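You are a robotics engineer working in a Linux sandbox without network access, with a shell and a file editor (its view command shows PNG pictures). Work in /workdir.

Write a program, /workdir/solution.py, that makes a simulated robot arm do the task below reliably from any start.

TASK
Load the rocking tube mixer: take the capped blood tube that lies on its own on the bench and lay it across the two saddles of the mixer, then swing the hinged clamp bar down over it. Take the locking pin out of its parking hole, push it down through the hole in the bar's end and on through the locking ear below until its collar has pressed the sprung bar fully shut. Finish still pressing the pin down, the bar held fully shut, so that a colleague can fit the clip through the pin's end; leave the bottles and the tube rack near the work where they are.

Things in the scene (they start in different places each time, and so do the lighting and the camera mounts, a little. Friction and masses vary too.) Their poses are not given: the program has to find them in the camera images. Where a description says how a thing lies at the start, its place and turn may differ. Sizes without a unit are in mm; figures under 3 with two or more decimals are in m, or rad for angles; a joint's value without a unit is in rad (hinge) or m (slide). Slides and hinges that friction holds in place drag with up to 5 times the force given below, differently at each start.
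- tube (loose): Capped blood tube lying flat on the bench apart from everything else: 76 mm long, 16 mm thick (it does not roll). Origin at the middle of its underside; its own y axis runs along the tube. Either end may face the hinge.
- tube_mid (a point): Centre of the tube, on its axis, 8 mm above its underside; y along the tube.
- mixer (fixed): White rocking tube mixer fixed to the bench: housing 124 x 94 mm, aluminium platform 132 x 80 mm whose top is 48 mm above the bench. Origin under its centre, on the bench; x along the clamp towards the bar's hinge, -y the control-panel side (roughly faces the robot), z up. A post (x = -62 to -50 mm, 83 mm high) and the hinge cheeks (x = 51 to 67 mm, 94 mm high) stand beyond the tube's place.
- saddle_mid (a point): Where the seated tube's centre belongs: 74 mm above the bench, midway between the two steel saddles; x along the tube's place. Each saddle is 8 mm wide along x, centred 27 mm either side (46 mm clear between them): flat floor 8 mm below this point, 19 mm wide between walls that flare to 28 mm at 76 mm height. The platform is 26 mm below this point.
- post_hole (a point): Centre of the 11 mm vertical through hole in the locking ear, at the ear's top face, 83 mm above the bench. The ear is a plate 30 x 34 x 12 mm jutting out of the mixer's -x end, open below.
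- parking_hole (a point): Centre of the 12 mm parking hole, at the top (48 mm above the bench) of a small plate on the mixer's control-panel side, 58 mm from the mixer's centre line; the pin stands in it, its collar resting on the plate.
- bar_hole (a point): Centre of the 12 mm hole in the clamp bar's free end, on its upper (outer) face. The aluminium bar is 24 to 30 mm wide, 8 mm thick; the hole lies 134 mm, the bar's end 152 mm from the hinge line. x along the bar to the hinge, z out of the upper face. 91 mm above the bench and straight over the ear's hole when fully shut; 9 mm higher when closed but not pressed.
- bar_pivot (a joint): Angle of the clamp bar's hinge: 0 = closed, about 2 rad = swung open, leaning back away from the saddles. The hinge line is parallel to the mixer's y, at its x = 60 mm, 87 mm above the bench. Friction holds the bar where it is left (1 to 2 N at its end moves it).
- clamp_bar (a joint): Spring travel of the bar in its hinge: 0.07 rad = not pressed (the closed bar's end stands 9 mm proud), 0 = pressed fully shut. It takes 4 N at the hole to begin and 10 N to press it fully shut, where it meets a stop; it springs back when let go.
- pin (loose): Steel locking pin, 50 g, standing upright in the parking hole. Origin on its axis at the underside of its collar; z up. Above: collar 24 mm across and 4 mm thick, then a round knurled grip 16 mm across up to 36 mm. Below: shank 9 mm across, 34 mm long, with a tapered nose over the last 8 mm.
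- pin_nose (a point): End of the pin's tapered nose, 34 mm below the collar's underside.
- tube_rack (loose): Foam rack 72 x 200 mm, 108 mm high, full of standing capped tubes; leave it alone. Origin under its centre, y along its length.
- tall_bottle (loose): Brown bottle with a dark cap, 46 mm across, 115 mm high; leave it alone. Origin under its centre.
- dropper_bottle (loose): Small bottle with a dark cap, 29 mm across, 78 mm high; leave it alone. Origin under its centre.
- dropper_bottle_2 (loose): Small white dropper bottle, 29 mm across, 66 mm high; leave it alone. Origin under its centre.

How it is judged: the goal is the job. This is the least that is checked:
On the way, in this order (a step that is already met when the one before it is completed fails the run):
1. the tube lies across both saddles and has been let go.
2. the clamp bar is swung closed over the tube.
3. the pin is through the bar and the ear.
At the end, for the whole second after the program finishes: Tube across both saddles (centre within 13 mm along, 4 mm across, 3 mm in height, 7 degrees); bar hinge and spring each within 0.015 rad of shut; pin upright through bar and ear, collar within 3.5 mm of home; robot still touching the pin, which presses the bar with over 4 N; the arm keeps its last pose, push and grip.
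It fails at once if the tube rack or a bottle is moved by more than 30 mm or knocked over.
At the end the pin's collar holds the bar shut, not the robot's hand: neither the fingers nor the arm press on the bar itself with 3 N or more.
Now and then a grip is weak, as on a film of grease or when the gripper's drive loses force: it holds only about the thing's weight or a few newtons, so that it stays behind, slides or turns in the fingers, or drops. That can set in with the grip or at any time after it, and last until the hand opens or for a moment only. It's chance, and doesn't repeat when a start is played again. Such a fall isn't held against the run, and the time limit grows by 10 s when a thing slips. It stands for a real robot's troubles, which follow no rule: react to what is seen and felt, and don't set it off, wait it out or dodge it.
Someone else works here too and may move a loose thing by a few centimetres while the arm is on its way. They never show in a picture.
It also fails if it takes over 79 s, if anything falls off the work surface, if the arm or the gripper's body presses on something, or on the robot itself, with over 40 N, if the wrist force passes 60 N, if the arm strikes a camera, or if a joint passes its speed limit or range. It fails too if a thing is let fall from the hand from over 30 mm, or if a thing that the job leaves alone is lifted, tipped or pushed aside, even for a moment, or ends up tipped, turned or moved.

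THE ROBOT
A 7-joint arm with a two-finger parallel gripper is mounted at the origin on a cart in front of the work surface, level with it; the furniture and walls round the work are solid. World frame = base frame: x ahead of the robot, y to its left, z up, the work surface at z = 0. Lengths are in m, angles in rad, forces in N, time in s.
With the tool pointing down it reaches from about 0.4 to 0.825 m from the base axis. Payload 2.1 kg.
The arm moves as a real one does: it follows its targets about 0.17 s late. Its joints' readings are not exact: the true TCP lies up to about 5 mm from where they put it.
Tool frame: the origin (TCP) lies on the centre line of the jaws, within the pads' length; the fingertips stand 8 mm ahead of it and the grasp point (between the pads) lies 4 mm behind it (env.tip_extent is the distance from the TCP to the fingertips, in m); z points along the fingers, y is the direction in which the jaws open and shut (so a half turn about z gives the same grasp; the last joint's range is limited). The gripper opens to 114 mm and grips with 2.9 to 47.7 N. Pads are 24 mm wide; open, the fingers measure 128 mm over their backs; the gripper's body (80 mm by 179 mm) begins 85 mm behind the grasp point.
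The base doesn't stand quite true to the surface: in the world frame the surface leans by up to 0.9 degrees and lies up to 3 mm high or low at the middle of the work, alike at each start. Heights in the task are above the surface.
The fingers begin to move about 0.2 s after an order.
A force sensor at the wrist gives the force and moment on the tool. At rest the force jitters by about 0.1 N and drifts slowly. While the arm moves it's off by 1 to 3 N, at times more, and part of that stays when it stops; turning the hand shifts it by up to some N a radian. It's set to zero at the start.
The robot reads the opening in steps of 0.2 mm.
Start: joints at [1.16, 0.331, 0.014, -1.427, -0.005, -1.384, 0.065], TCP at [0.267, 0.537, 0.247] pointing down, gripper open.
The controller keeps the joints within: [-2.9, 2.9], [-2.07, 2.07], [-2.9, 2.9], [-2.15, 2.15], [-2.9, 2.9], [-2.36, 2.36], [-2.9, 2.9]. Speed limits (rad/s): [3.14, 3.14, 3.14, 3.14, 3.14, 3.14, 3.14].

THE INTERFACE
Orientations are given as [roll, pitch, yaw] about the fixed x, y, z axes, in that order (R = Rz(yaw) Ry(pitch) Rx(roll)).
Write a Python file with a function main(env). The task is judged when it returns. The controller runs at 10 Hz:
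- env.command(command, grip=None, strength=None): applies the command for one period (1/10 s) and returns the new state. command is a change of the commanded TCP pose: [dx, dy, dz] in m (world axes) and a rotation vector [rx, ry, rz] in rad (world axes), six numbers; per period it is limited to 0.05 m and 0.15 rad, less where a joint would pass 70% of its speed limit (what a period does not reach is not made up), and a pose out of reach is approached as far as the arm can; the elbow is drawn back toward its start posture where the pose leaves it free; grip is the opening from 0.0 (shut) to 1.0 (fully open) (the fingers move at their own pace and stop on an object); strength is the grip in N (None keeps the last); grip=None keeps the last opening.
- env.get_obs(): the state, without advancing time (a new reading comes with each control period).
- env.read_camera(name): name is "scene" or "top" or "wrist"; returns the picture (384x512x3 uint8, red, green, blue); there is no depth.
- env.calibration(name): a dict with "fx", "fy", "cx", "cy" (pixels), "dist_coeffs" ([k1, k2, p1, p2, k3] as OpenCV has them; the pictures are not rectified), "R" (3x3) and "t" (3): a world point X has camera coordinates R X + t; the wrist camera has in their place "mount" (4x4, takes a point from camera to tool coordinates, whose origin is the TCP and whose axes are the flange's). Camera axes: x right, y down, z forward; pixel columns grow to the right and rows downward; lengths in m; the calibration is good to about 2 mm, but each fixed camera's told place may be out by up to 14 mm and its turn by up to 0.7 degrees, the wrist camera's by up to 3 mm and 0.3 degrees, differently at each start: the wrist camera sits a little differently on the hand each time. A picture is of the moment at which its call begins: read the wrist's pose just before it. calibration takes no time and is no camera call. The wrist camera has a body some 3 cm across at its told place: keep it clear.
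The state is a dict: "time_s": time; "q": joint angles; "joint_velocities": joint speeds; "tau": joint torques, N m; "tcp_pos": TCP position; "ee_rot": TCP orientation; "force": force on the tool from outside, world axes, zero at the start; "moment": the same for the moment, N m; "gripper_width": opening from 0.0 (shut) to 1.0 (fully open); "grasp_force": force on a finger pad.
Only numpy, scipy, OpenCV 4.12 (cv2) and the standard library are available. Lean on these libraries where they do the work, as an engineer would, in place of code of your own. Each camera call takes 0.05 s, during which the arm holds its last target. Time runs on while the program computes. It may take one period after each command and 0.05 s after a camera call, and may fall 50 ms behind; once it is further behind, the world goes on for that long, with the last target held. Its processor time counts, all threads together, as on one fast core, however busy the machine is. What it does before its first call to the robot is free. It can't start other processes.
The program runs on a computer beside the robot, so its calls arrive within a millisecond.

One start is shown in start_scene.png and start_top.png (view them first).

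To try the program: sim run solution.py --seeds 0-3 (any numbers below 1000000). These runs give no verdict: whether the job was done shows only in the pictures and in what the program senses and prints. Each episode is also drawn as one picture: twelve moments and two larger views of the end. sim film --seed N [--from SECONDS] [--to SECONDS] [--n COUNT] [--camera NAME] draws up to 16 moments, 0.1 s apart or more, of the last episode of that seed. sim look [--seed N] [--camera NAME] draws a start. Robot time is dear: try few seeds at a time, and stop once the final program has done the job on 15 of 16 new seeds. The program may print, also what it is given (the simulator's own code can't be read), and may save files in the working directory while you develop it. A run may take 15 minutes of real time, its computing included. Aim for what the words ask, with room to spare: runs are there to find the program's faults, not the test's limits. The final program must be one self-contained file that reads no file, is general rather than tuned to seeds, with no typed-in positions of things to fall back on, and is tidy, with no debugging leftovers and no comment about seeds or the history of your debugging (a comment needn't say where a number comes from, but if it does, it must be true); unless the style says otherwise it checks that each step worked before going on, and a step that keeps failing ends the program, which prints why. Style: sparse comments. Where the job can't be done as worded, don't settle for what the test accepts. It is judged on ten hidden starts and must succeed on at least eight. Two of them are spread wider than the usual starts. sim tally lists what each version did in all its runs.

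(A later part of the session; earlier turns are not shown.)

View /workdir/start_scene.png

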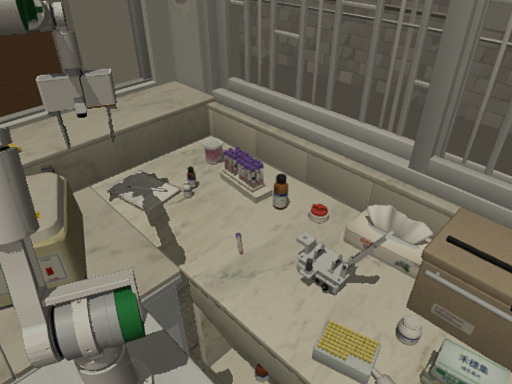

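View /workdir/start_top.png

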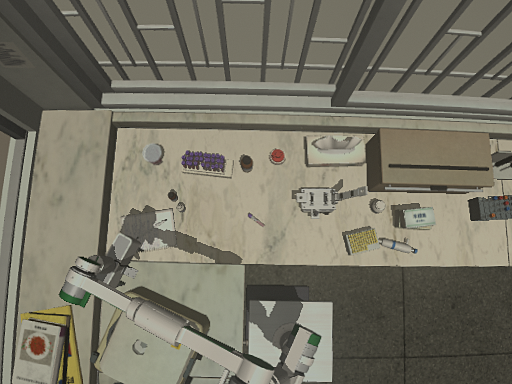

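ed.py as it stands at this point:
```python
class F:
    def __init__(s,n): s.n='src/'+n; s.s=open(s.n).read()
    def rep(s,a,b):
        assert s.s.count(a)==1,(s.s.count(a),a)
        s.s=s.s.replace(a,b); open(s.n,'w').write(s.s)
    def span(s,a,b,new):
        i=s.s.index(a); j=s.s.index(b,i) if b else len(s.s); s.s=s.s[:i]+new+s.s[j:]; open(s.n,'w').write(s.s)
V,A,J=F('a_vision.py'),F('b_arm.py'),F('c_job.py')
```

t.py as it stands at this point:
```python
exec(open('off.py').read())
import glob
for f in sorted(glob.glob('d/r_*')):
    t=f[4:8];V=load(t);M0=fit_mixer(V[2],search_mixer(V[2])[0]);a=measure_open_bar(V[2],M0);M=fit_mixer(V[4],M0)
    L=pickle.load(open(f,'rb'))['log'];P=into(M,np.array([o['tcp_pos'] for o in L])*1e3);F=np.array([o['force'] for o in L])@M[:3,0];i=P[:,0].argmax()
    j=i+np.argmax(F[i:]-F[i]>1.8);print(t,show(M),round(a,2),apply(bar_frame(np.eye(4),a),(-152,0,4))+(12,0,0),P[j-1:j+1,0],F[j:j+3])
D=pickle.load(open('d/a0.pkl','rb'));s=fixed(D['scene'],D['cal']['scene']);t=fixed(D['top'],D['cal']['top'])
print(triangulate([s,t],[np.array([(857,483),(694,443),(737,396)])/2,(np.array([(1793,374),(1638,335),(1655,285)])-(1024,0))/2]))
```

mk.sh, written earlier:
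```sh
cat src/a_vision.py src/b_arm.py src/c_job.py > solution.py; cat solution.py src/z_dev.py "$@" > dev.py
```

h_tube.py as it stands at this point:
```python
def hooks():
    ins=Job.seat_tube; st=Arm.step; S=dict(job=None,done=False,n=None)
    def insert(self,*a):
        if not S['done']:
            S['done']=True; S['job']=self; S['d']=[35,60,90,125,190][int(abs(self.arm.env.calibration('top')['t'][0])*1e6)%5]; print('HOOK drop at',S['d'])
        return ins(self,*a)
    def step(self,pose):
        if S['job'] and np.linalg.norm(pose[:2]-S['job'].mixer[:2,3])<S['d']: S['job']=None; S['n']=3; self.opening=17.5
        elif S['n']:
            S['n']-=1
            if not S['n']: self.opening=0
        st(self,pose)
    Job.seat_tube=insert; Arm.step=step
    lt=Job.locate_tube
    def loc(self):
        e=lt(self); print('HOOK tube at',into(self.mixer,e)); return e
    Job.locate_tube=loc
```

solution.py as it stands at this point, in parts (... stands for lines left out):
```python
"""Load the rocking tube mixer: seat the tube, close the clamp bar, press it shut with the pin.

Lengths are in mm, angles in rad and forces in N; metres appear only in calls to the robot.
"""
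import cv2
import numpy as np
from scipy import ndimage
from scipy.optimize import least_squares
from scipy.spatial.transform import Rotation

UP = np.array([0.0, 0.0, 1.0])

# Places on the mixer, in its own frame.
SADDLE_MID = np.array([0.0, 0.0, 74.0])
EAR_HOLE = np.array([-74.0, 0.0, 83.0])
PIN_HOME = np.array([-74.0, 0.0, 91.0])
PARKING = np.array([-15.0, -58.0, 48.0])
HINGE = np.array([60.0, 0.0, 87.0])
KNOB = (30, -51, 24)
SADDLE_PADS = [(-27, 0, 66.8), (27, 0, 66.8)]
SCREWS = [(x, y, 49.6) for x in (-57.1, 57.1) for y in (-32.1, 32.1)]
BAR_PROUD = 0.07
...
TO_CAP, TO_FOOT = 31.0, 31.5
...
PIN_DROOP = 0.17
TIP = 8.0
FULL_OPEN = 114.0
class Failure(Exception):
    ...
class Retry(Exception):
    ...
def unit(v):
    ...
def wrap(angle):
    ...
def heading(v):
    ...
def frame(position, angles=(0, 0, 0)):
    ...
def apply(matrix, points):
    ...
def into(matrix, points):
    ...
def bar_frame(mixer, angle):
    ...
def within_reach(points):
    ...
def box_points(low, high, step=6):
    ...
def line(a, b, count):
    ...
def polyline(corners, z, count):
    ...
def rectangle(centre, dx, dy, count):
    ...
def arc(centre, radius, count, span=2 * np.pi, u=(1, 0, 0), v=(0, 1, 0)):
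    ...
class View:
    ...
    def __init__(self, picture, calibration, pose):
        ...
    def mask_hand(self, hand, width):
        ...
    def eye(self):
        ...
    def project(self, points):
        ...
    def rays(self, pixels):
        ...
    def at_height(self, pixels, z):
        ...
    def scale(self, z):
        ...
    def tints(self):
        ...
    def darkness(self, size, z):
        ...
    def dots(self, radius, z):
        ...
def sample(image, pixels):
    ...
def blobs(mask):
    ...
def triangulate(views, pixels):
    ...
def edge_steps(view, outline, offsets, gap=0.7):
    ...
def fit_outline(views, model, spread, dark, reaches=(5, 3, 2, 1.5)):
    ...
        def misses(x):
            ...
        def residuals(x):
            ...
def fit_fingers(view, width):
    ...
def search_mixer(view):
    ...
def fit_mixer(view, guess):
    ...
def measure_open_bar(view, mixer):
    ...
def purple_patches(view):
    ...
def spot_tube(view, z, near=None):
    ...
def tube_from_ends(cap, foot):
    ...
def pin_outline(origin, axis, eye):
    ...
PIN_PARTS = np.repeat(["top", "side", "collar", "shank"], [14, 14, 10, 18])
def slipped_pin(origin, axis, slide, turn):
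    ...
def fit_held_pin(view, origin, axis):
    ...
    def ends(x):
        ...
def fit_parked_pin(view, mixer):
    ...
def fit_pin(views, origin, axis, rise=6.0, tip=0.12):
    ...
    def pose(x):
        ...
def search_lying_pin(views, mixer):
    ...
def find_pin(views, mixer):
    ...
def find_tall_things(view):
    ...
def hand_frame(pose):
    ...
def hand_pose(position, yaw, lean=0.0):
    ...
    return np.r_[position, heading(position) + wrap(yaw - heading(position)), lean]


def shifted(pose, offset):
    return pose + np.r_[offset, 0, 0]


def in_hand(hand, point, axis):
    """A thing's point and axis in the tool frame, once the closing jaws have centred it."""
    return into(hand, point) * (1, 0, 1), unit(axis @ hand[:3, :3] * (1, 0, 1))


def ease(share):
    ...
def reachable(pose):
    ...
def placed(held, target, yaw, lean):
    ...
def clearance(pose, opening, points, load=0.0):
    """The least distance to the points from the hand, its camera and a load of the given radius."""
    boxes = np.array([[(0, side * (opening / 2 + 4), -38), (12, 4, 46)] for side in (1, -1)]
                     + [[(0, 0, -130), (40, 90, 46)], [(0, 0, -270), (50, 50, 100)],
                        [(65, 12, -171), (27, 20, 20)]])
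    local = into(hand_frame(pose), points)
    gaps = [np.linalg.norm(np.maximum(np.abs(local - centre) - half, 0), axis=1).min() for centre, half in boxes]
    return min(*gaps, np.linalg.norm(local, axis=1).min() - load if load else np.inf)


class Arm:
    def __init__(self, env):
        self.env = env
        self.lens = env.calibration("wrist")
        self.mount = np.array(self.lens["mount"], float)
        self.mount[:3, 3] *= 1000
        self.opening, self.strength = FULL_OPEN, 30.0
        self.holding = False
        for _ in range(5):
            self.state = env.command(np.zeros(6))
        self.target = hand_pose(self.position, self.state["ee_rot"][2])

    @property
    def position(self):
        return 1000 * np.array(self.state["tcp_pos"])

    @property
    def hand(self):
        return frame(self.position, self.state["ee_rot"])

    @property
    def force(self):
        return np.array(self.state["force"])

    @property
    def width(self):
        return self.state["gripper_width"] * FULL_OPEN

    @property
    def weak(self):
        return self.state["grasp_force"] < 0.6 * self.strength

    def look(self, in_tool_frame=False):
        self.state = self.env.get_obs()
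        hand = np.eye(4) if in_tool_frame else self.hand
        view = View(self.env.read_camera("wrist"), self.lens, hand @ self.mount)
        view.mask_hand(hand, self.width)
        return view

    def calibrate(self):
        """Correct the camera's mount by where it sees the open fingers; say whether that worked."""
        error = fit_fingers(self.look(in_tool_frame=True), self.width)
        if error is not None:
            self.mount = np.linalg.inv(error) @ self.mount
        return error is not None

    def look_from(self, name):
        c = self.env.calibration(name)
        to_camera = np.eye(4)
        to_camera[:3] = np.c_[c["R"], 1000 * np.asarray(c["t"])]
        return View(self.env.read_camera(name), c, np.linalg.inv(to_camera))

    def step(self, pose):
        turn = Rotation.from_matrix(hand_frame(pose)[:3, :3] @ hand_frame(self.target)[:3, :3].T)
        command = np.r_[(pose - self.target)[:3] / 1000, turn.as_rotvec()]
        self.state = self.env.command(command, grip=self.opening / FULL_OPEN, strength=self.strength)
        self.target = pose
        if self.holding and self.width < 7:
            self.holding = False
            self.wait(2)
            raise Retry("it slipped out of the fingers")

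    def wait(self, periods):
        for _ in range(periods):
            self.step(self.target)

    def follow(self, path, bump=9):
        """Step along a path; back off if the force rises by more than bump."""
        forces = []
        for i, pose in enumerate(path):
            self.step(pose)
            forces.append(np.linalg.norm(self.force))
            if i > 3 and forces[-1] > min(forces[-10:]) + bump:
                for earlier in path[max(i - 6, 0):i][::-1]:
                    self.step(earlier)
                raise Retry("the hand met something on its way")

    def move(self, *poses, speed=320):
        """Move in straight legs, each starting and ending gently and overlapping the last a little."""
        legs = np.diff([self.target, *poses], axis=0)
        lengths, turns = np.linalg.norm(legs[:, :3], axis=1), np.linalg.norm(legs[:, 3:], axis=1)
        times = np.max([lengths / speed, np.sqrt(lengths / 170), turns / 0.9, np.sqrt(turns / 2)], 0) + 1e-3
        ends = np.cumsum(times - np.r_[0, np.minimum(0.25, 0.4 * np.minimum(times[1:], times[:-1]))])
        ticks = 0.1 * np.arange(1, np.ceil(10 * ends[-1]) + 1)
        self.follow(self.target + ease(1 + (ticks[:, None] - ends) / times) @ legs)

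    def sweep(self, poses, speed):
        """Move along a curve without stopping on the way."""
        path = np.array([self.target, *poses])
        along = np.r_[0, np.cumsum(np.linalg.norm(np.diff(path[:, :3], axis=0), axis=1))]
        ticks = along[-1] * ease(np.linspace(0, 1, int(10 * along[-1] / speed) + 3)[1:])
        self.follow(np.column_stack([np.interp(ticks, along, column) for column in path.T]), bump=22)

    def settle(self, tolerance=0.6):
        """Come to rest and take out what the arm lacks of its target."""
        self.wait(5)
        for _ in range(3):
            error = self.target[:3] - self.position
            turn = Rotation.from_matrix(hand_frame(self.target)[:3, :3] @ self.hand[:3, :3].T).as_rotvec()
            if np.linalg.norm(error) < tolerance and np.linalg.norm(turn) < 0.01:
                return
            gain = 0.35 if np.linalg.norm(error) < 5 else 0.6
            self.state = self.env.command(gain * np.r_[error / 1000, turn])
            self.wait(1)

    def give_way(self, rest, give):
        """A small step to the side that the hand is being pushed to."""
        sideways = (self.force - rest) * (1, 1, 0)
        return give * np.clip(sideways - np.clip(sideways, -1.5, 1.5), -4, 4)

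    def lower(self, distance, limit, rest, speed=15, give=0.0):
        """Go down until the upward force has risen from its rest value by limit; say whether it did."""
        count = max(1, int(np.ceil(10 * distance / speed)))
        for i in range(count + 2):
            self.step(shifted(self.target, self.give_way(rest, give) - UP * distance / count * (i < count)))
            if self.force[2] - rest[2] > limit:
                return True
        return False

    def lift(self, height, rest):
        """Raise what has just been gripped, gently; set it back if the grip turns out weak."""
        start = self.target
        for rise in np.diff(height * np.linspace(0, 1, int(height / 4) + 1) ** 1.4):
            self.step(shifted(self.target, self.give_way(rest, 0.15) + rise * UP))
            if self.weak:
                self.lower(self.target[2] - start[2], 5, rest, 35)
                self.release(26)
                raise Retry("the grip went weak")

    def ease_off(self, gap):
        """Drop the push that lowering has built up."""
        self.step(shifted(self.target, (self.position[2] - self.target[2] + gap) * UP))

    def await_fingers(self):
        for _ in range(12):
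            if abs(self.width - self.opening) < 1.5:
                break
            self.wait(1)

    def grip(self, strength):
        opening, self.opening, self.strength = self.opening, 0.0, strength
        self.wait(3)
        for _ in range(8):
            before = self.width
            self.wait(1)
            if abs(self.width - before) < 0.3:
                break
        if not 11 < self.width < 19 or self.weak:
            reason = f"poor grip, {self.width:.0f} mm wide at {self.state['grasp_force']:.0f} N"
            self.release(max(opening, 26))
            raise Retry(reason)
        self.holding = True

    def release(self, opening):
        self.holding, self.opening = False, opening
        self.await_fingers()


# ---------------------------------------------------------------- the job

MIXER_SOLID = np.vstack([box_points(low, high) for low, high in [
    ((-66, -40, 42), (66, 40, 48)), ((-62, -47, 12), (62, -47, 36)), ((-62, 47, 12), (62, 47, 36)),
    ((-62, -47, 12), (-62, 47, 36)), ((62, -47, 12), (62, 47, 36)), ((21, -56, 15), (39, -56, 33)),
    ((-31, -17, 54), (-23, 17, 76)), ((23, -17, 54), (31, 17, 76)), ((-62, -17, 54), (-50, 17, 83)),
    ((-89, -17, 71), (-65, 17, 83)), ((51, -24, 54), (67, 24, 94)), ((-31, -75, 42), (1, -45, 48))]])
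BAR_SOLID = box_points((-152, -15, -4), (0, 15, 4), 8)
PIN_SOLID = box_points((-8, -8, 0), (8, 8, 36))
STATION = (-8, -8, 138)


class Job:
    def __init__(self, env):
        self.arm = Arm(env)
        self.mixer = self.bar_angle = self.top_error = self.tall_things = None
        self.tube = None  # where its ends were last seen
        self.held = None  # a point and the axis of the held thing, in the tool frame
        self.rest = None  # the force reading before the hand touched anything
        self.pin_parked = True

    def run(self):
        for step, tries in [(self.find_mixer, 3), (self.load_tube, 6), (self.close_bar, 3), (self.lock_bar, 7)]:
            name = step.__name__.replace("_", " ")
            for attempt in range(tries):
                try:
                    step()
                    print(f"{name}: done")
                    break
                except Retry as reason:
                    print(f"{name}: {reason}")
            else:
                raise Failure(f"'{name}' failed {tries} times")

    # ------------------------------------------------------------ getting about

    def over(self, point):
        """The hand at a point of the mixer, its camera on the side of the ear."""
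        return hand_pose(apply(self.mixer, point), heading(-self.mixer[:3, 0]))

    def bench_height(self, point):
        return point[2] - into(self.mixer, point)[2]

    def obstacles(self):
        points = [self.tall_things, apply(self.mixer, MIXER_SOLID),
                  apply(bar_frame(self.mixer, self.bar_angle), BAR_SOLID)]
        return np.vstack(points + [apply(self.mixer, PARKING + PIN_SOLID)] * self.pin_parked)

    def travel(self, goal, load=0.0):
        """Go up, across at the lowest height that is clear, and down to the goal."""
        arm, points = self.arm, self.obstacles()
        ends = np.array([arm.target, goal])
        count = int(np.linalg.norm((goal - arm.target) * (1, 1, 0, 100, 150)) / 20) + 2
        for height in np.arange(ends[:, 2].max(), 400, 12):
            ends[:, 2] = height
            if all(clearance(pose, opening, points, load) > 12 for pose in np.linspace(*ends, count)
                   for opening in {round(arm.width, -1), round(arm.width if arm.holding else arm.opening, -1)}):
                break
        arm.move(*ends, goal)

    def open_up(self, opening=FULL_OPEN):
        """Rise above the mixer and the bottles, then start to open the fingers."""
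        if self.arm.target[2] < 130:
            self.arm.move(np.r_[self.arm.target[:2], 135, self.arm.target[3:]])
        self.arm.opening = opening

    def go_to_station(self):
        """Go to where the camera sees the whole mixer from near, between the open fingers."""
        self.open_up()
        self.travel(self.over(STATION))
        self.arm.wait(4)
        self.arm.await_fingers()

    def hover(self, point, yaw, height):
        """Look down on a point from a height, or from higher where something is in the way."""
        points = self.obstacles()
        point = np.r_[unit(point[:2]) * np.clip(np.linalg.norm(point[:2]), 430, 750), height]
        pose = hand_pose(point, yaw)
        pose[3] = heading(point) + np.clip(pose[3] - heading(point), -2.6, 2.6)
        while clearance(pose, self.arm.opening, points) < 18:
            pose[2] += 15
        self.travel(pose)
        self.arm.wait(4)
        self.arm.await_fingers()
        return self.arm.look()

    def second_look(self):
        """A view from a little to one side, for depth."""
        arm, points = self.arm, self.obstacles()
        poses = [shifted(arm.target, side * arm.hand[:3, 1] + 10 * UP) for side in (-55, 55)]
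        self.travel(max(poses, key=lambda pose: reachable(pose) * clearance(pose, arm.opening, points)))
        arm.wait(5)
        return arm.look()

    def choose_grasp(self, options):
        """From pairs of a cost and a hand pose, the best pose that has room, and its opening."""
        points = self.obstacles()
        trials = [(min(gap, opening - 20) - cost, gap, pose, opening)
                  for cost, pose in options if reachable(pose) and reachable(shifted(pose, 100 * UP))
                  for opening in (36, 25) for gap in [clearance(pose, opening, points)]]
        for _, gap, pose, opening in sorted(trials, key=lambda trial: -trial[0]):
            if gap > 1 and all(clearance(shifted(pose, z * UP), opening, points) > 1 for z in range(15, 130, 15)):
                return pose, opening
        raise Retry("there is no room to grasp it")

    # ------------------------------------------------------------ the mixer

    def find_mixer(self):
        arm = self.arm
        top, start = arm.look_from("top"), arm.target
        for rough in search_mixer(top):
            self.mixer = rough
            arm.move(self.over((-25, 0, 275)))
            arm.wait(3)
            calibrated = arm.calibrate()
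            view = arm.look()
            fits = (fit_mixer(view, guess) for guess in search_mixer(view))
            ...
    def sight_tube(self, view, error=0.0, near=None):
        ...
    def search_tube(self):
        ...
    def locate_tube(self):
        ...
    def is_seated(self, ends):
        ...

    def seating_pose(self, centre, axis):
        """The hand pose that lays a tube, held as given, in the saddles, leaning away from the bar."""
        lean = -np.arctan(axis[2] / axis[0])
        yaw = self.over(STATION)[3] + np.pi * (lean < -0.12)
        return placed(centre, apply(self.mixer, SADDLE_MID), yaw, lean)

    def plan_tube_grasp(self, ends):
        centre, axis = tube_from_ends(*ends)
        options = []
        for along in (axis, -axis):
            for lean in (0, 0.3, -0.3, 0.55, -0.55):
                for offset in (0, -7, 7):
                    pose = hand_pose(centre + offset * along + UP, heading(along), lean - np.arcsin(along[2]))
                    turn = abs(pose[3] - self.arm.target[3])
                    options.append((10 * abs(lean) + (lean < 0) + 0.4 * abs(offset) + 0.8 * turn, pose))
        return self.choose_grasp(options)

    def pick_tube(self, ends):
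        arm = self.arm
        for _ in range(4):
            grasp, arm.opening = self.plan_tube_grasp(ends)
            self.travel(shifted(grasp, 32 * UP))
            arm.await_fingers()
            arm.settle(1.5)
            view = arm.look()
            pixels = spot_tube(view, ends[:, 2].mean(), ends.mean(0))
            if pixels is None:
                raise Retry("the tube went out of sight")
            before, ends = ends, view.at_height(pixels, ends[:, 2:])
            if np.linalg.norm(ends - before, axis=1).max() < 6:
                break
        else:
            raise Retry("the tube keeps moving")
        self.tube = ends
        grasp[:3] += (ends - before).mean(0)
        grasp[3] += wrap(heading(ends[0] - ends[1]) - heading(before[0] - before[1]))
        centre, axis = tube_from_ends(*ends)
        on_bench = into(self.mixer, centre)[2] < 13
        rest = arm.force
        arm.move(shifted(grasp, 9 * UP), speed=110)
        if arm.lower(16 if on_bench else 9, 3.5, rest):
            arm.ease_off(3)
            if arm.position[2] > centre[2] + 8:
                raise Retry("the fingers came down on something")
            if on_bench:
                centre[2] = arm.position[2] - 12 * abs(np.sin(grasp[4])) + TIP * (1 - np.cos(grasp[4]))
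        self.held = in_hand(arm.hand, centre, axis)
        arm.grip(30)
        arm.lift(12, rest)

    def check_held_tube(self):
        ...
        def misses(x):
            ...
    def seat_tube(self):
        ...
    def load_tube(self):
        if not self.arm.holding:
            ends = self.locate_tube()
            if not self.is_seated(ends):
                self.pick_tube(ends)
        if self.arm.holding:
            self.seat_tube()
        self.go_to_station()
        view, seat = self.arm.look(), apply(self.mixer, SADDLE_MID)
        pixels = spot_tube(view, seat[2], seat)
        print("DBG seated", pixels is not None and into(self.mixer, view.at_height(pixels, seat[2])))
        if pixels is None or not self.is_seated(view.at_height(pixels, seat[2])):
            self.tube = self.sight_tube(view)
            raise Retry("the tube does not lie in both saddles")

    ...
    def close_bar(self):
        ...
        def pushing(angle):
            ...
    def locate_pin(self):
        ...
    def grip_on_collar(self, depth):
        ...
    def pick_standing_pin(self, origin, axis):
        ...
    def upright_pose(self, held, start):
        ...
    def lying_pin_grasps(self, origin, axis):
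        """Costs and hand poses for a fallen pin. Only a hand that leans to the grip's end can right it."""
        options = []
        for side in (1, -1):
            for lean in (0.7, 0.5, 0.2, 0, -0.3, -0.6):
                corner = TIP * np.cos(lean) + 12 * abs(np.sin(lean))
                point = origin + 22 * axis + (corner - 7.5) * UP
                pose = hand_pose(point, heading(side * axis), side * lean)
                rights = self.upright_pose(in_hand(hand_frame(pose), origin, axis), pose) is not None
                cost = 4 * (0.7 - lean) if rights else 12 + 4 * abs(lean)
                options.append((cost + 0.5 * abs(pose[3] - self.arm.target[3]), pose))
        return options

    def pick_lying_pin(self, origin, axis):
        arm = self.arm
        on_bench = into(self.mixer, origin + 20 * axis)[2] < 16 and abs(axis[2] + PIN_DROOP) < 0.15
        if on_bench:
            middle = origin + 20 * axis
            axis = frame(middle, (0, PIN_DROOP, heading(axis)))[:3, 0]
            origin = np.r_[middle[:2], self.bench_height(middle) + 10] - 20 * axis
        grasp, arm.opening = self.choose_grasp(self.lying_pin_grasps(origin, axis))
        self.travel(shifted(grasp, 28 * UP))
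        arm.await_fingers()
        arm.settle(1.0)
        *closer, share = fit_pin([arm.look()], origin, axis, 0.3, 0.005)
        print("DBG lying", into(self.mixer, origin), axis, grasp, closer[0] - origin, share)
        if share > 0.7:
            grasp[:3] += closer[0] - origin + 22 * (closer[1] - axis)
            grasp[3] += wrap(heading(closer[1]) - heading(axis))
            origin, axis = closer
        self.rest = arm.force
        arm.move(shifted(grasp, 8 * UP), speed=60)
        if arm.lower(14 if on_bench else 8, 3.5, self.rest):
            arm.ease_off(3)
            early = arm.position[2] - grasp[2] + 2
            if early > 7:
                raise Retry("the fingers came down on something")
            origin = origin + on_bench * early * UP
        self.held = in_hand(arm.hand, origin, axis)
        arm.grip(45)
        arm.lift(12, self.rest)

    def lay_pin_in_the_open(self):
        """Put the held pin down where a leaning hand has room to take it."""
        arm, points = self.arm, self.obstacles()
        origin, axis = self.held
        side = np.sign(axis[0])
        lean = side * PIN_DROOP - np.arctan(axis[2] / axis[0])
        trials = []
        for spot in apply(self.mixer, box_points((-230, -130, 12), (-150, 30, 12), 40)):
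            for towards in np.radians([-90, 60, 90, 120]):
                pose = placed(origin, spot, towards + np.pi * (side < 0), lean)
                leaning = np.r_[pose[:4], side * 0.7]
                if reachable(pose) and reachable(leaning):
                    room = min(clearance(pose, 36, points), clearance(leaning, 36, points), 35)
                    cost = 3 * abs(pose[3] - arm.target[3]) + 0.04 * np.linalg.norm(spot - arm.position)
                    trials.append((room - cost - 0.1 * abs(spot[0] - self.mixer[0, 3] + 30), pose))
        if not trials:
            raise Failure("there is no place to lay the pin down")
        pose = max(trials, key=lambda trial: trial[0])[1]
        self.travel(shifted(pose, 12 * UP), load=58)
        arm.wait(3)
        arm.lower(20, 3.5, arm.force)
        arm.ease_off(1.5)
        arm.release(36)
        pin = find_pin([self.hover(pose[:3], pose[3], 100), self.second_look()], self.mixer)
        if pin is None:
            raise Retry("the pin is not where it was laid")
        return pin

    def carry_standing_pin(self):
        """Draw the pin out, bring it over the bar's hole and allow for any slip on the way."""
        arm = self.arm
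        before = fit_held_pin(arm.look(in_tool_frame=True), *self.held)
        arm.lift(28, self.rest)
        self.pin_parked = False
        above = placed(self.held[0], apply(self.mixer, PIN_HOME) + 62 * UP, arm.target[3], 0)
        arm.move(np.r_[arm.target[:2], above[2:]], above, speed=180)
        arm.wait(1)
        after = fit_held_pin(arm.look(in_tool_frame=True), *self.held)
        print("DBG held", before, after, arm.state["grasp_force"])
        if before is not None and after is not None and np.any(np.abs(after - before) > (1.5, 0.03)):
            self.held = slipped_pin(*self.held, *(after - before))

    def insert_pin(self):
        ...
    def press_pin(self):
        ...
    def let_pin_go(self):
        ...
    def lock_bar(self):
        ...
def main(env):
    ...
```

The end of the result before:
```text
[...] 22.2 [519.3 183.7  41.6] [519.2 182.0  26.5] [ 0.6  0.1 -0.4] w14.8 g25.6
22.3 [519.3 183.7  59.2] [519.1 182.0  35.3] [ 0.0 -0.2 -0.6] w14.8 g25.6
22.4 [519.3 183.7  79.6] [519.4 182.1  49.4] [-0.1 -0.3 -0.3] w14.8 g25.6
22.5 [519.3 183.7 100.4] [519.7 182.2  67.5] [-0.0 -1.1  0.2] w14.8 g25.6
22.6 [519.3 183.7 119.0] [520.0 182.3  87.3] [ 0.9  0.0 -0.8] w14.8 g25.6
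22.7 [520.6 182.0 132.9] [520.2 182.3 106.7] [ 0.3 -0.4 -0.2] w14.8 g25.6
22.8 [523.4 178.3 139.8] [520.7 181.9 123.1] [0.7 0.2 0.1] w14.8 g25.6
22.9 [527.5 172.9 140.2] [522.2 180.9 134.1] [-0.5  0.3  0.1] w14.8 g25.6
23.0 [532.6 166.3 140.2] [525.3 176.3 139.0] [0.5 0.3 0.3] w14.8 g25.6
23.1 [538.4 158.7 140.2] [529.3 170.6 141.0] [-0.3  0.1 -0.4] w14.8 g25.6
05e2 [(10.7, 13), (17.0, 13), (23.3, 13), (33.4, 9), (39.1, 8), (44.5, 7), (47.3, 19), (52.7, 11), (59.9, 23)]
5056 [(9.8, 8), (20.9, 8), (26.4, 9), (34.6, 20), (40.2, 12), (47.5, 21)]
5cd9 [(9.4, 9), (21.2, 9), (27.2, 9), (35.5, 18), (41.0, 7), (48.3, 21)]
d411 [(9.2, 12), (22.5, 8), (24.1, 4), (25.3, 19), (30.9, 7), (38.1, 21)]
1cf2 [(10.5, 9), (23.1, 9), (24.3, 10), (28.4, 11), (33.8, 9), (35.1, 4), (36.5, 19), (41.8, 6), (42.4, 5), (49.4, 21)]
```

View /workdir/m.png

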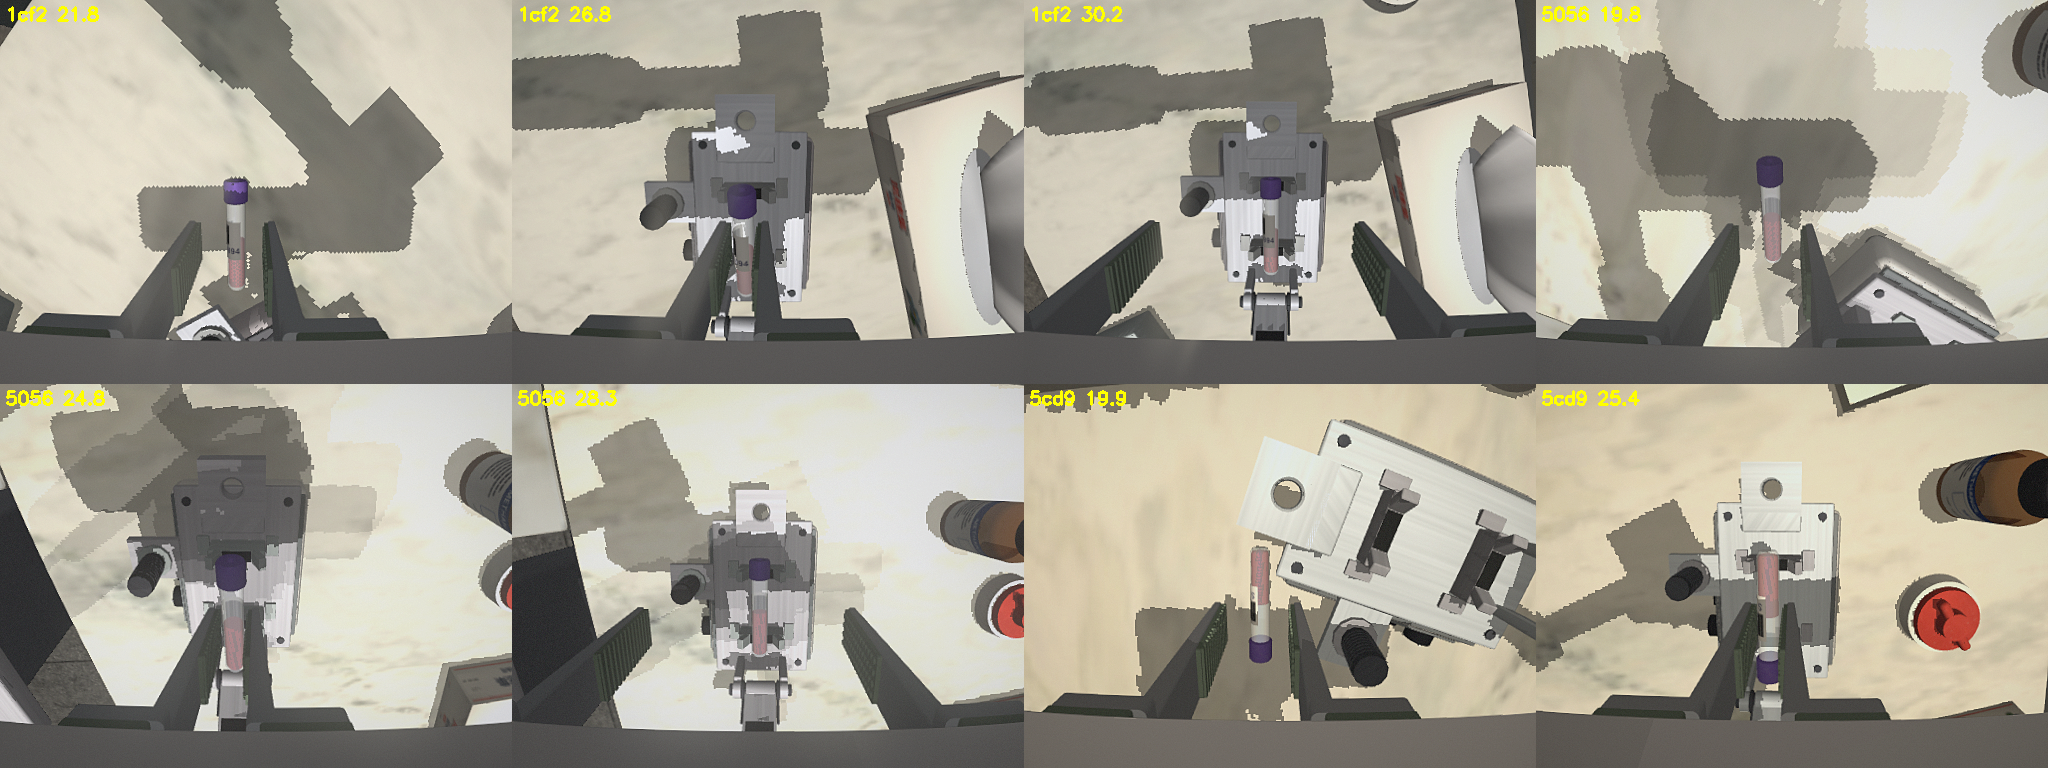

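```bash
cd /workdir; python3 - <<'E'
from ed import *
A.span("    @property\n    def weak","    def look(","")
A.span("    def lift","    def ease_off",'''    def lift(self, height, rest, needed):
        """Gently raise what has been gripped; set it back and grip anew if the grip falls below needed."""
        for _ in range(3):
            start = self.target
            for rise in np.diff(height * np.linspace(0, 1, int(height / 4) + 1) ** 1.4):
                self.step(shifted(self.target, self.give_way(rest, 0.15) + rise * UP))
                if self.state["grasp_force"] < needed:
                    break
            else:
                return
            print(f"the grip fell to {self.state['grasp_force']:.0f} N: gripping anew")
            self.lower(self.target[2] - start[2] + 5, 3, rest, 25)
            self.ease_off(1.5)
            self.release(19)
            self.grip(self.strength)
        self.release(26)
        raise Retry("the grip keeps going weak")

''')
A.rep("or self.weak:",'or self.state["grasp_force"] < 4:')
J.rep('''        arm.lift(12, rest)
''','''        arm.lift(12, rest, needed=6)
        self.draw_clear()
''')
J.rep('''        arm.lift(12, self.rest)
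''','''        arm.lift(12, self.rest, needed=15)
        self.draw_clear()
''')
J.rep("arm.lift(28, self.rest)","arm.lift(28, self.rest, needed=15)")
J.rep("arm.lower(16 if on_bench else 9, 3.5, rest)","arm.lower(16 if on_bench else 9, 3, rest, 12)")
J.rep('''    # ------------------------------------------------------------ the mixer
''','''    def draw_clear(self):
        """Move what has just been picked up out from under any part of the mixer."""
        arm, points = self.arm, self.obstacles()
        body = apply(arm.hand, self.held[0] + np.outer(np.arange(-36, 37, 6), self.held[1]))
        solid = apply(self.mixer, MIXER_SOLID)
        overhead = solid[solid[:, 2] > body[:, 2].max() + 15]
        if not len(overhead):
            return
        for shift in sorted(box_points((-42, -42, 0), (42, 42, 0)), key=np.linalg.norm):
            if cdist((body + shift)[:, :2], overhead[:, :2]).min() > 11:
                if not shift.any():
                    return
                if clearance(shifted(arm.target, shift), arm.width, points) > 3:
                    arm.move(shifted(arm.target, shift), speed=60)
                    return

    # ------------------------------------------------------------ the mixer
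''')
V.rep("from scipy.spatial.transform","from scipy.spatial.distance import cdist\nfrom scipy.spatial.transform")
E
cat > h_plat.py <<'E'
def hooks():
    ins=Job.seat_tube; S=dict(k=0)
    spots=[((0,-30,100),0),((0,0,100),.7),((-45,-5,115),.1),((0,5,100),1.5)]
    def insert(self):
        arm=self.arm
        if S['k']<2:
            p,a=spots[2*int(self.mixer[1,3]>0)+S['k']]; S['k']+=1; self.tube=None; print('HOOK drop',p,a)
            self.travel(self.over(p)+[0,0,55*(a>.5),-a,0],load=38); arm.wait(3); arm.opening=19; arm.wait(4); arm.opening=0; arm.wait(8)
        return ins(self)
    Job.seat_tube=insert
    lt=Job.locate_tube
    def loc(self):
        e=lt(self); print('HOOK tube at',into(self.mixer,e)); return e
    Job.locate_tube=loc
    def close_bar(self): raise Failure('HOOK end')
    Job.close_bar=close_bar
E
sed -i 's/((0,5,100),1.5)/((-12,5,100),1.1)/' h_plat.py
sh mk.sh h_plat.py; sim run dev.py --seeds 21-23
```

```text
seed 21: ran (45.58 s, 0.38 s of it while the program computed)
  peaks (forces smoothed over 0.04 s; joint_speed as a share of its limit): {'wrist_N': 10.0, 'joint_speed': 0.47}
  printed:
    tag 78ce
    5.4 find mixer: done
    7.5 HOOK tube at [[-408.51  -67.7     7.8 ] [-434.74 -124.23    8.2 ]]
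    11.3 the grip fell to 3 N: gripping anew
    13.1 HOOK drop (0, -30, 100) 0
    17.0 load tube: it slipped out of the fingers
    22.6 HOOK tube at [[ 33.28 -31.9   58.09] [-28.72 -29.06  58.55]]
    22.6 load tube: there is no room to grasp it
    28.0 HOOK tube at [[ 33.39 -32.07  57.61] [-28.72 -29.05  58.28]]
    28.0 load tube: there is no room to grasp it
    33.4 HOOK tube at [[ 33.16 -32.06  58.46] [-28.65 -29.03  57.44]]
    33.4 load tube: there is no room to grasp it
    38.8 HOOK tube at [[ 32.78 -32.26  59.52] [-28.74 -29.15  58.31]]
    38.8 load tube: there is no room to grasp it
    44.2 HOOK tube at [[ 32.67 -32.23  59.89] [-28.78 -29.07  58.39]]
    44.3 load tube: there is no room to grasp it
    44.3 Stopped: 'load tube' failed 6 times
seed 22: ran (41.43 s, 0.33 s of it while the program computed)
  peaks (forces smoothed over 0.04 s; joint_speed as a share of its limit): {'wrist_N': 10.47, 'joint_speed': 0.36}
  printed:
    tag 2597
    4.8 find mixer: done
    6.4 HOOK tube at [[-185.22 -130.91    8.25] [-146.73  -82.66    7.74]]
    10.2 HOOK drop (-45, -5, 115) 0.1
    13.5 load tube: it slipped out of the fingers
    18.9 HOOK tube at [[-40.93  -7.83  90.08] [ 12.79   7.74  58.09]]
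    18.9 load tube: there is no room to grasp it
    24.2 HOOK tube at [[-40.93  -7.78  90.19] [ 12.6    7.89  59.04]]
    24.2 load tube: there is no room to grasp it
    29.5 HOOK tube at [[-41.02  -7.79  90.02] [ 12.55   7.83  58.87]]
    29.5 load tube: there is no room to grasp it
    34.8 HOOK tube at [[-40.99  -7.79  90.05] [ 13.07   7.93  58.17]]
    34.8 load tube: there is no room to grasp it
    40.1 HOOK tube at [[-41.    -7.79  89.95] [ 12.83   7.79  58.36]]
    40.1 load tube: there is no room to grasp it
    40.1 Stopped: 'load tube' failed 6 times
seed 23: ran (49.87 s, 0.37 s of it while the program computed)
  peaks (forces smoothed over 0.04 s; joint_speed as a share of its limit): {'wrist_N': 8.76, 'joint_speed': 0.52}; upsets: ['tube was moved 27 mm at 1.2 s']
  printed:
    tag e725
    5.1 find mixer: done
    7.2 HOOK tube at [[-428.3   -77.83    8.11] [-366.89  -74.99    7.88]]
    11.2 HOOK drop (-45, -5, 115) 0.1
    14.8 load tube: it slipped out of the fingers
    20.1 HOOK tube at [[-41.36  -4.25  89.64] [ 12.2   10.88  60.7 ]]
    23.8 HOOK drop (-12, 5, 100) 1.1
    27.1 load tube: it slipped out of the fingers
    32.9 HOOK tube at [[68.98 98.27  7.82] [ 8.09 86.25  8.18]]
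    32.9 load tube: there is no room to grasp it
    38.5 HOOK tube at [[68.95 98.06  7.82] [ 7.99 86.18  8.18]]
    48.6 DBG seated [[ 32.29   0.24  73.9 ] [-30.49  -0.27  74.1 ]]
    48.6 load tube: done
    48.6 Stopped: HOOK end
seed 21 drawn, picture: /workdir/pics/film_27_21.png
seed 22 drawn, picture: /workdir/pics/film_27_22.png
seed 23 drawn, picture: /workdir/pics/film_27_23.png
3 run
```

```bash
cd /workdir; python3 - <<'E'
from ed import *
J.span("    def choose_grasp","    def draw_clear",'''    def choose_grasp(self, options):
        """From triples of a cost, a hand pose and an opening, the best pose and opening that have room."""
        points = self.obstacles()
        points = points[np.linalg.norm(points[:, :2] - options[0][1][:2], axis=1) < 280]
        best, choice = -np.inf, None
        for cost, pose, opening in sorted(options, key=lambda option: option[0] - option[2]):
            if opening - 20 - cost <= best:
                break
            gap = clearance(pose, opening, points)
            merit = min(gap, opening - 20) - cost
            if gap > 1 and merit > best and reachable(pose) and reachable(shifted(pose, 100 * UP)) \\
                    and all(clearance(shifted(pose, z * UP), opening, points) > 1 for z in range(15, 130, 15)):
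                best, choice = merit, (pose.copy(), opening)
        if choice is None:
            raise Retry("there is no room to grasp it")
        return choice

''')
J.span("    def plan_tube_grasp","    def pick_tube",'''    def can_seat(self, centre, axis):
        """Whether a tube held like this leaves the fingers room between the saddles."""
        return abs(centre @ axis) < 9.5 and abs(axis[2]) < 0.6 and reachable(self.seating_pose(centre, axis))

    def plan_tube_grasp(self, ends):
        centre, axis = tube_from_ends(*ends)
        options = []
        for along, lean, offset in product((axis, -axis), (0, 0.3, -0.3, 0.55, -0.55, 0.8, -0.8),
                                           (0, -7, 7, -14, 14, -24, 24)):
            pose = hand_pose(centre + offset * along + 2.5 * UP, heading(along), lean - np.arcsin(along[2]))
            cost = 10 * abs(lean) + (lean < 0) + 0.4 * abs(offset) + 0.8 * abs(pose[3] - self.arm.target[3])
            cost += 0 if self.can_seat(*in_hand(hand_frame(pose), centre, axis)) else 16
            options += [(cost, pose, opening) for opening in (36, 26, 21)]
            # Jaws that close askew turn the tube into line.
            options += [(cost + 14, pose + (0, 0, 0, twist, 0), 36) for twist in (-0.45, 0.45)]
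        return self.choose_grasp(options)

''')
J.rep("options.append((cost + 0.5 * abs(pose[3] - self.arm.target[3]), pose))","cost += 0.5 * abs(pose[3] - self.arm.target[3])\n                options += [(cost, pose, opening) for opening in (36, 26, 21)]\n                options += [(cost + 14, pose + (0, 0, 0, twist, 0), 36) for twist in (-0.45, 0.45)]")
J.rep("for lean in (0.7, 0.5, 0.2, 0, -0.3, -0.6):","for lean in (0.7, 0.5, 0.2, 0, -0.3, -0.55, -0.8):")
J.span("    def lay_pin_in_the_open","    def carry_standing_pin",'''    def regrasp_lying_pin(self):
        self.lay_in_the_open(PIN_DROOP, 13)
        view = self.hover(self.arm.target[:3], self.arm.target[3], 100)
        pin = find_pin([view, self.second_look()], self.mixer)
        if pin is None:
            raise Retry("the pin is not where it was laid")
        self.pick_lying_pin(*pin)

''')
J.rep('''    # ------------------------------------------------------------ the mixer
''','''    def lay_in_the_open(self, droop, height):
        """Put the held thing on the bench where there is room for a better grasp."""
        arm, points = self.arm, self.obstacles()
        point, axis = self.held
        side = np.sign(axis[0])
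        lean = side * droop - np.arctan(axis[2] / axis[0])
        trials = []
        for spot in apply(self.mixer, box_points((-230, -130, height), (-150, 70, height), 40)):
            for towards in np.radians([-90, 60, 90, 120]):
                pose = placed(point, spot, towards + np.pi * (side < 0), lean)
                leaning = np.r_[pose[:4], side * 0.7]
                if reachable(pose) and reachable(leaning):
                    room = min(clearance(pose, 36, points), clearance(leaning, 36, points), 35)
                    cost = 3 * abs(pose[3] - arm.target[3]) + 0.04 * np.linalg.norm(spot - arm.position)
                    if room > 10:
                        trials.append((room - cost - 0.15 * abs(spot[0] - self.mixer[0, 3] + 20), pose))
        if not trials:
            raise Failure("there is no free place on the bench to lay it down")
        self.travel(shifted(max(trials, key=lambda trial: trial[0])[1], 18 * UP), load=60)
        arm.wait(3)
        arm.lower(28, 3.5, arm.force)
        arm.ease_off(1.5)
        arm.release(36)

    # ------------------------------------------------------------ the mixer
''')
J.rep('''        if self.arm.holding:
            self.seat_tube()''','''        if self.arm.holding and not self.can_seat(*self.held):
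            self.tube = None
            self.lay_in_the_open(0, 8)
            self.tube = apply(self.arm.hand, self.held[0] + np.outer((TO_CAP, -TO_FOOT), self.held[1]))
            raise Retry("the tube was laid down for a better grasp")
        if self.arm.holding:
            self.seat_tube()''')
J.rep("arm.move(shifted(grasp, 9 * UP), speed=110)","arm.move(shifted(grasp, 8 * UP), speed=110)")
J.rep("arm.lower(16 if on_bench else 9, 3, rest, 12)","arm.lower(17 if on_bench else 9, 3, rest, 12)")
J.rep("if arm.position[2] > centre[2] + 8:","if arm.position[2] > centre[2] + reach_down(grasp[4]):")
J.rep("centre[2] = arm.position[2] - 12 * abs(np.sin(grasp[4])) + TIP * (1 - np.cos(grasp[4]))","centre[2] = arm.position[2] - reach_down(grasp[4]) + 8")
J.rep('''                corner = TIP * np.cos(lean) + 12 * abs(np.sin(lean))
                point = origin + 22 * axis + (corner - 7.5) * UP''','''                point = origin + 22 * axis + (reach_down(lean) - 7.5) * UP''')
J.rep('''            pose = hand_pose(centre + offset * along + 2.5 * UP, heading(along), lean - np.arcsin(along[2]))
''','''            pose = hand_pose(centre + offset * along, heading(along), lean - np.arcsin(along[2]))
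            pose[2] += reach_down(lean) - 5.5
''')
A.rep('''def in_hand''','''def reach_down(lean):
    """How far below the TCP the fingers' lowest corner is."""
    return TIP * np.cos(lean) + 12 * abs(np.sin(lean))


def in_hand''')
A.rep("(0, side * (opening / 2 + 4), -38), (12, 4, 46)","(0, side * (opening / 2 + 4), -38), (12, 4, 46)")
V.rep("import cv2\n","from itertools import product\n\nimport cv2\n")
E
sh mk.sh; cat > t.py <<'E'
exec(open('off.py').read())
import types
def job(t):
    V=load(t);j=Job.__new__(Job);r=search_mixer(V[0])[0];M0=fit_mixer(V[2],search_mixer(V[2])[0]);j.bar_angle=measure_open_bar(V[2],M0);j.mixer=M=fit_mixer(V[4],M0)
    tall=find_tall_things(V[0])+(M-r)[:3,3]*(1,1,0);x,y,_=into(M,tall).T;j.tall_things=tall[(x<-85)|(x>150)|(y<-100)|(y>45)];j.pin_parked=True;j.arm=types.SimpleNamespace(target=j.over(STATION));return j
for t,e in [('78ce',[[33.28,-31.9,58.09],[-28.72,-29.06,58.55]]),('2597',[[-40.93,-7.83,90.08],[12.79,7.74,58.09]]),('e725',[[68.98,98.27,7.82],[8.09,86.25,8.18]])]+[('2597',e) for e in [[[0,31,56],[0,-31,56]],[[10,29,56],[-10,-29,56]],[[22,22,84],[-22,-22,84]],[[-60,0,91],[0,0,80]],[[43,0,74],[-19,0,74]],[[31,60,8],[-31,60,8]],[[31,-85,8],[-31,-85,8]],[[-100,31,8],[-100,-31,8]],[[31,28,56],[-31,28,56]]]]:
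    j=job(t);t0=time.time()
    try: p,o=j.plan_tube_grasp(apply(j.mixer,e));print(e,into(j.mixer,p[:3]),p[3:],o,j.can_seat(*in_hand(hand_frame(p),*tube_from_ends(*apply(j.mixer,e)))),round(time.time()-t0,2))
    except Retry: print(e,'none',round(time.time()-t0,2))
j=job('2597');j.bar_angle=.07;j.pin_parked=False;g=np.random.default_rng(0);n=[0,0];S=MIXER_SOLID
for i in range(70):
    o=np.r_[g.uniform(-150,30),g.uniform(-130,40),13];a=frame(o,(0,.17,g.uniform(0,6.3)))[:3,0];b=o+np.outer([-34,0,36],a)
    if np.any(np.all(abs(b[:,:2])<(70,55),1)): continue
    try: j.choose_grasp(j.lying_pin_grasps(apply(j.mixer,o),j.mixer[:3,:3]@a));n[0]+=1
    except Retry: n[1]+=1;print('pin none',o+22*a,a)
print(n)
E
OMP_NUM_THREADS=1 python3 t.py
```

```text
[[33.28, -31.9, 58.09], [-28.72, -29.06, 58.55]] [  2.52 -30.47  60.82] [ 1.59 -0.01] 21 True 0.04
[[-40.93, -7.83, 90.08], [12.79, 7.74, 58.09]] [-2.6   3.33 72.95] [ 1.57 -0.21] 36 False 0.12
[[68.98, 98.27, 7.82], [8.09, 86.25, 8.18]] [31.92 91.04 13.73] [2.09 0.3 ] 26 True 0.05
[[0, 31, 56], [0, -31, 56]] [ 0.02  7.33 63.59] [-0.29  0.54] 26 True 0.08
[[10, 29, 56], [-10, -29, 56]] [ 0.09  0.29 61.69] [2.52 0.31] 21 True 0.05
[[22, 22, 84], [-22, -22, 84]] [ 0.18  0.2  86.5 ] [2.07 0.01] 26 True 0.04
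[[-60, 0, 91], [0, 0, 80]] [-30.23   0.06  91.23] [1.28 0.12] 36 True 0.03
[[43, 0, 74], [-19, 0, 74]] [ 5.25  0.03 76.5 ] [1.28 0.  ] 36 True 0.04
[[31, 60, 8], [-31, 60, 8]] none 0.25
[[31, -85, 8], [-31, -85, 8]] none 0.23
[[-100, 31, 8], [-100, -31, 8]] [-99.99  24.31  13.69] [0.16 0.29] 36 False 0.34
[[31, 28, 56], [-31, 28, 56]] [ 0.25 28.03 58.5 ] [1.28 0.  ] 36 True 0.03
pin none [-14.38 -78.6    9.28] [ 0.95  0.25 -0.17]
pin none [-17.55 -64.79   9.28] [ 0.99 -0.   -0.17]
pin none [-95.16 -13.38   9.28] [-0.43  0.88 -0.17]
pin none [-59.96 -59.02   9.28] [-0.77  0.62 -0.17]
pin none [-86.69  26.82   9.28] [ 0.92  0.36 -0.17]
pin none [ 13.87 -83.81   9.28] [ 0.93  0.32 -0.17]
pin none [-66.76 -61.09   9.28] [ 0.97 -0.19 -0.17]
pin none [ 25.2  -76.28   9.28] [ 0.7   0.7  -0.17]
pin none [  2.19 -74.43   9.28] [-0.93 -0.33 -0.17]
pin none [ 18.58 -71.14   9.28] [ 0.62  0.77 -0.17]
pin none [-108.98    4.76    9.28] [ 0.33  0.93 -0.17]
[23, 11]
```

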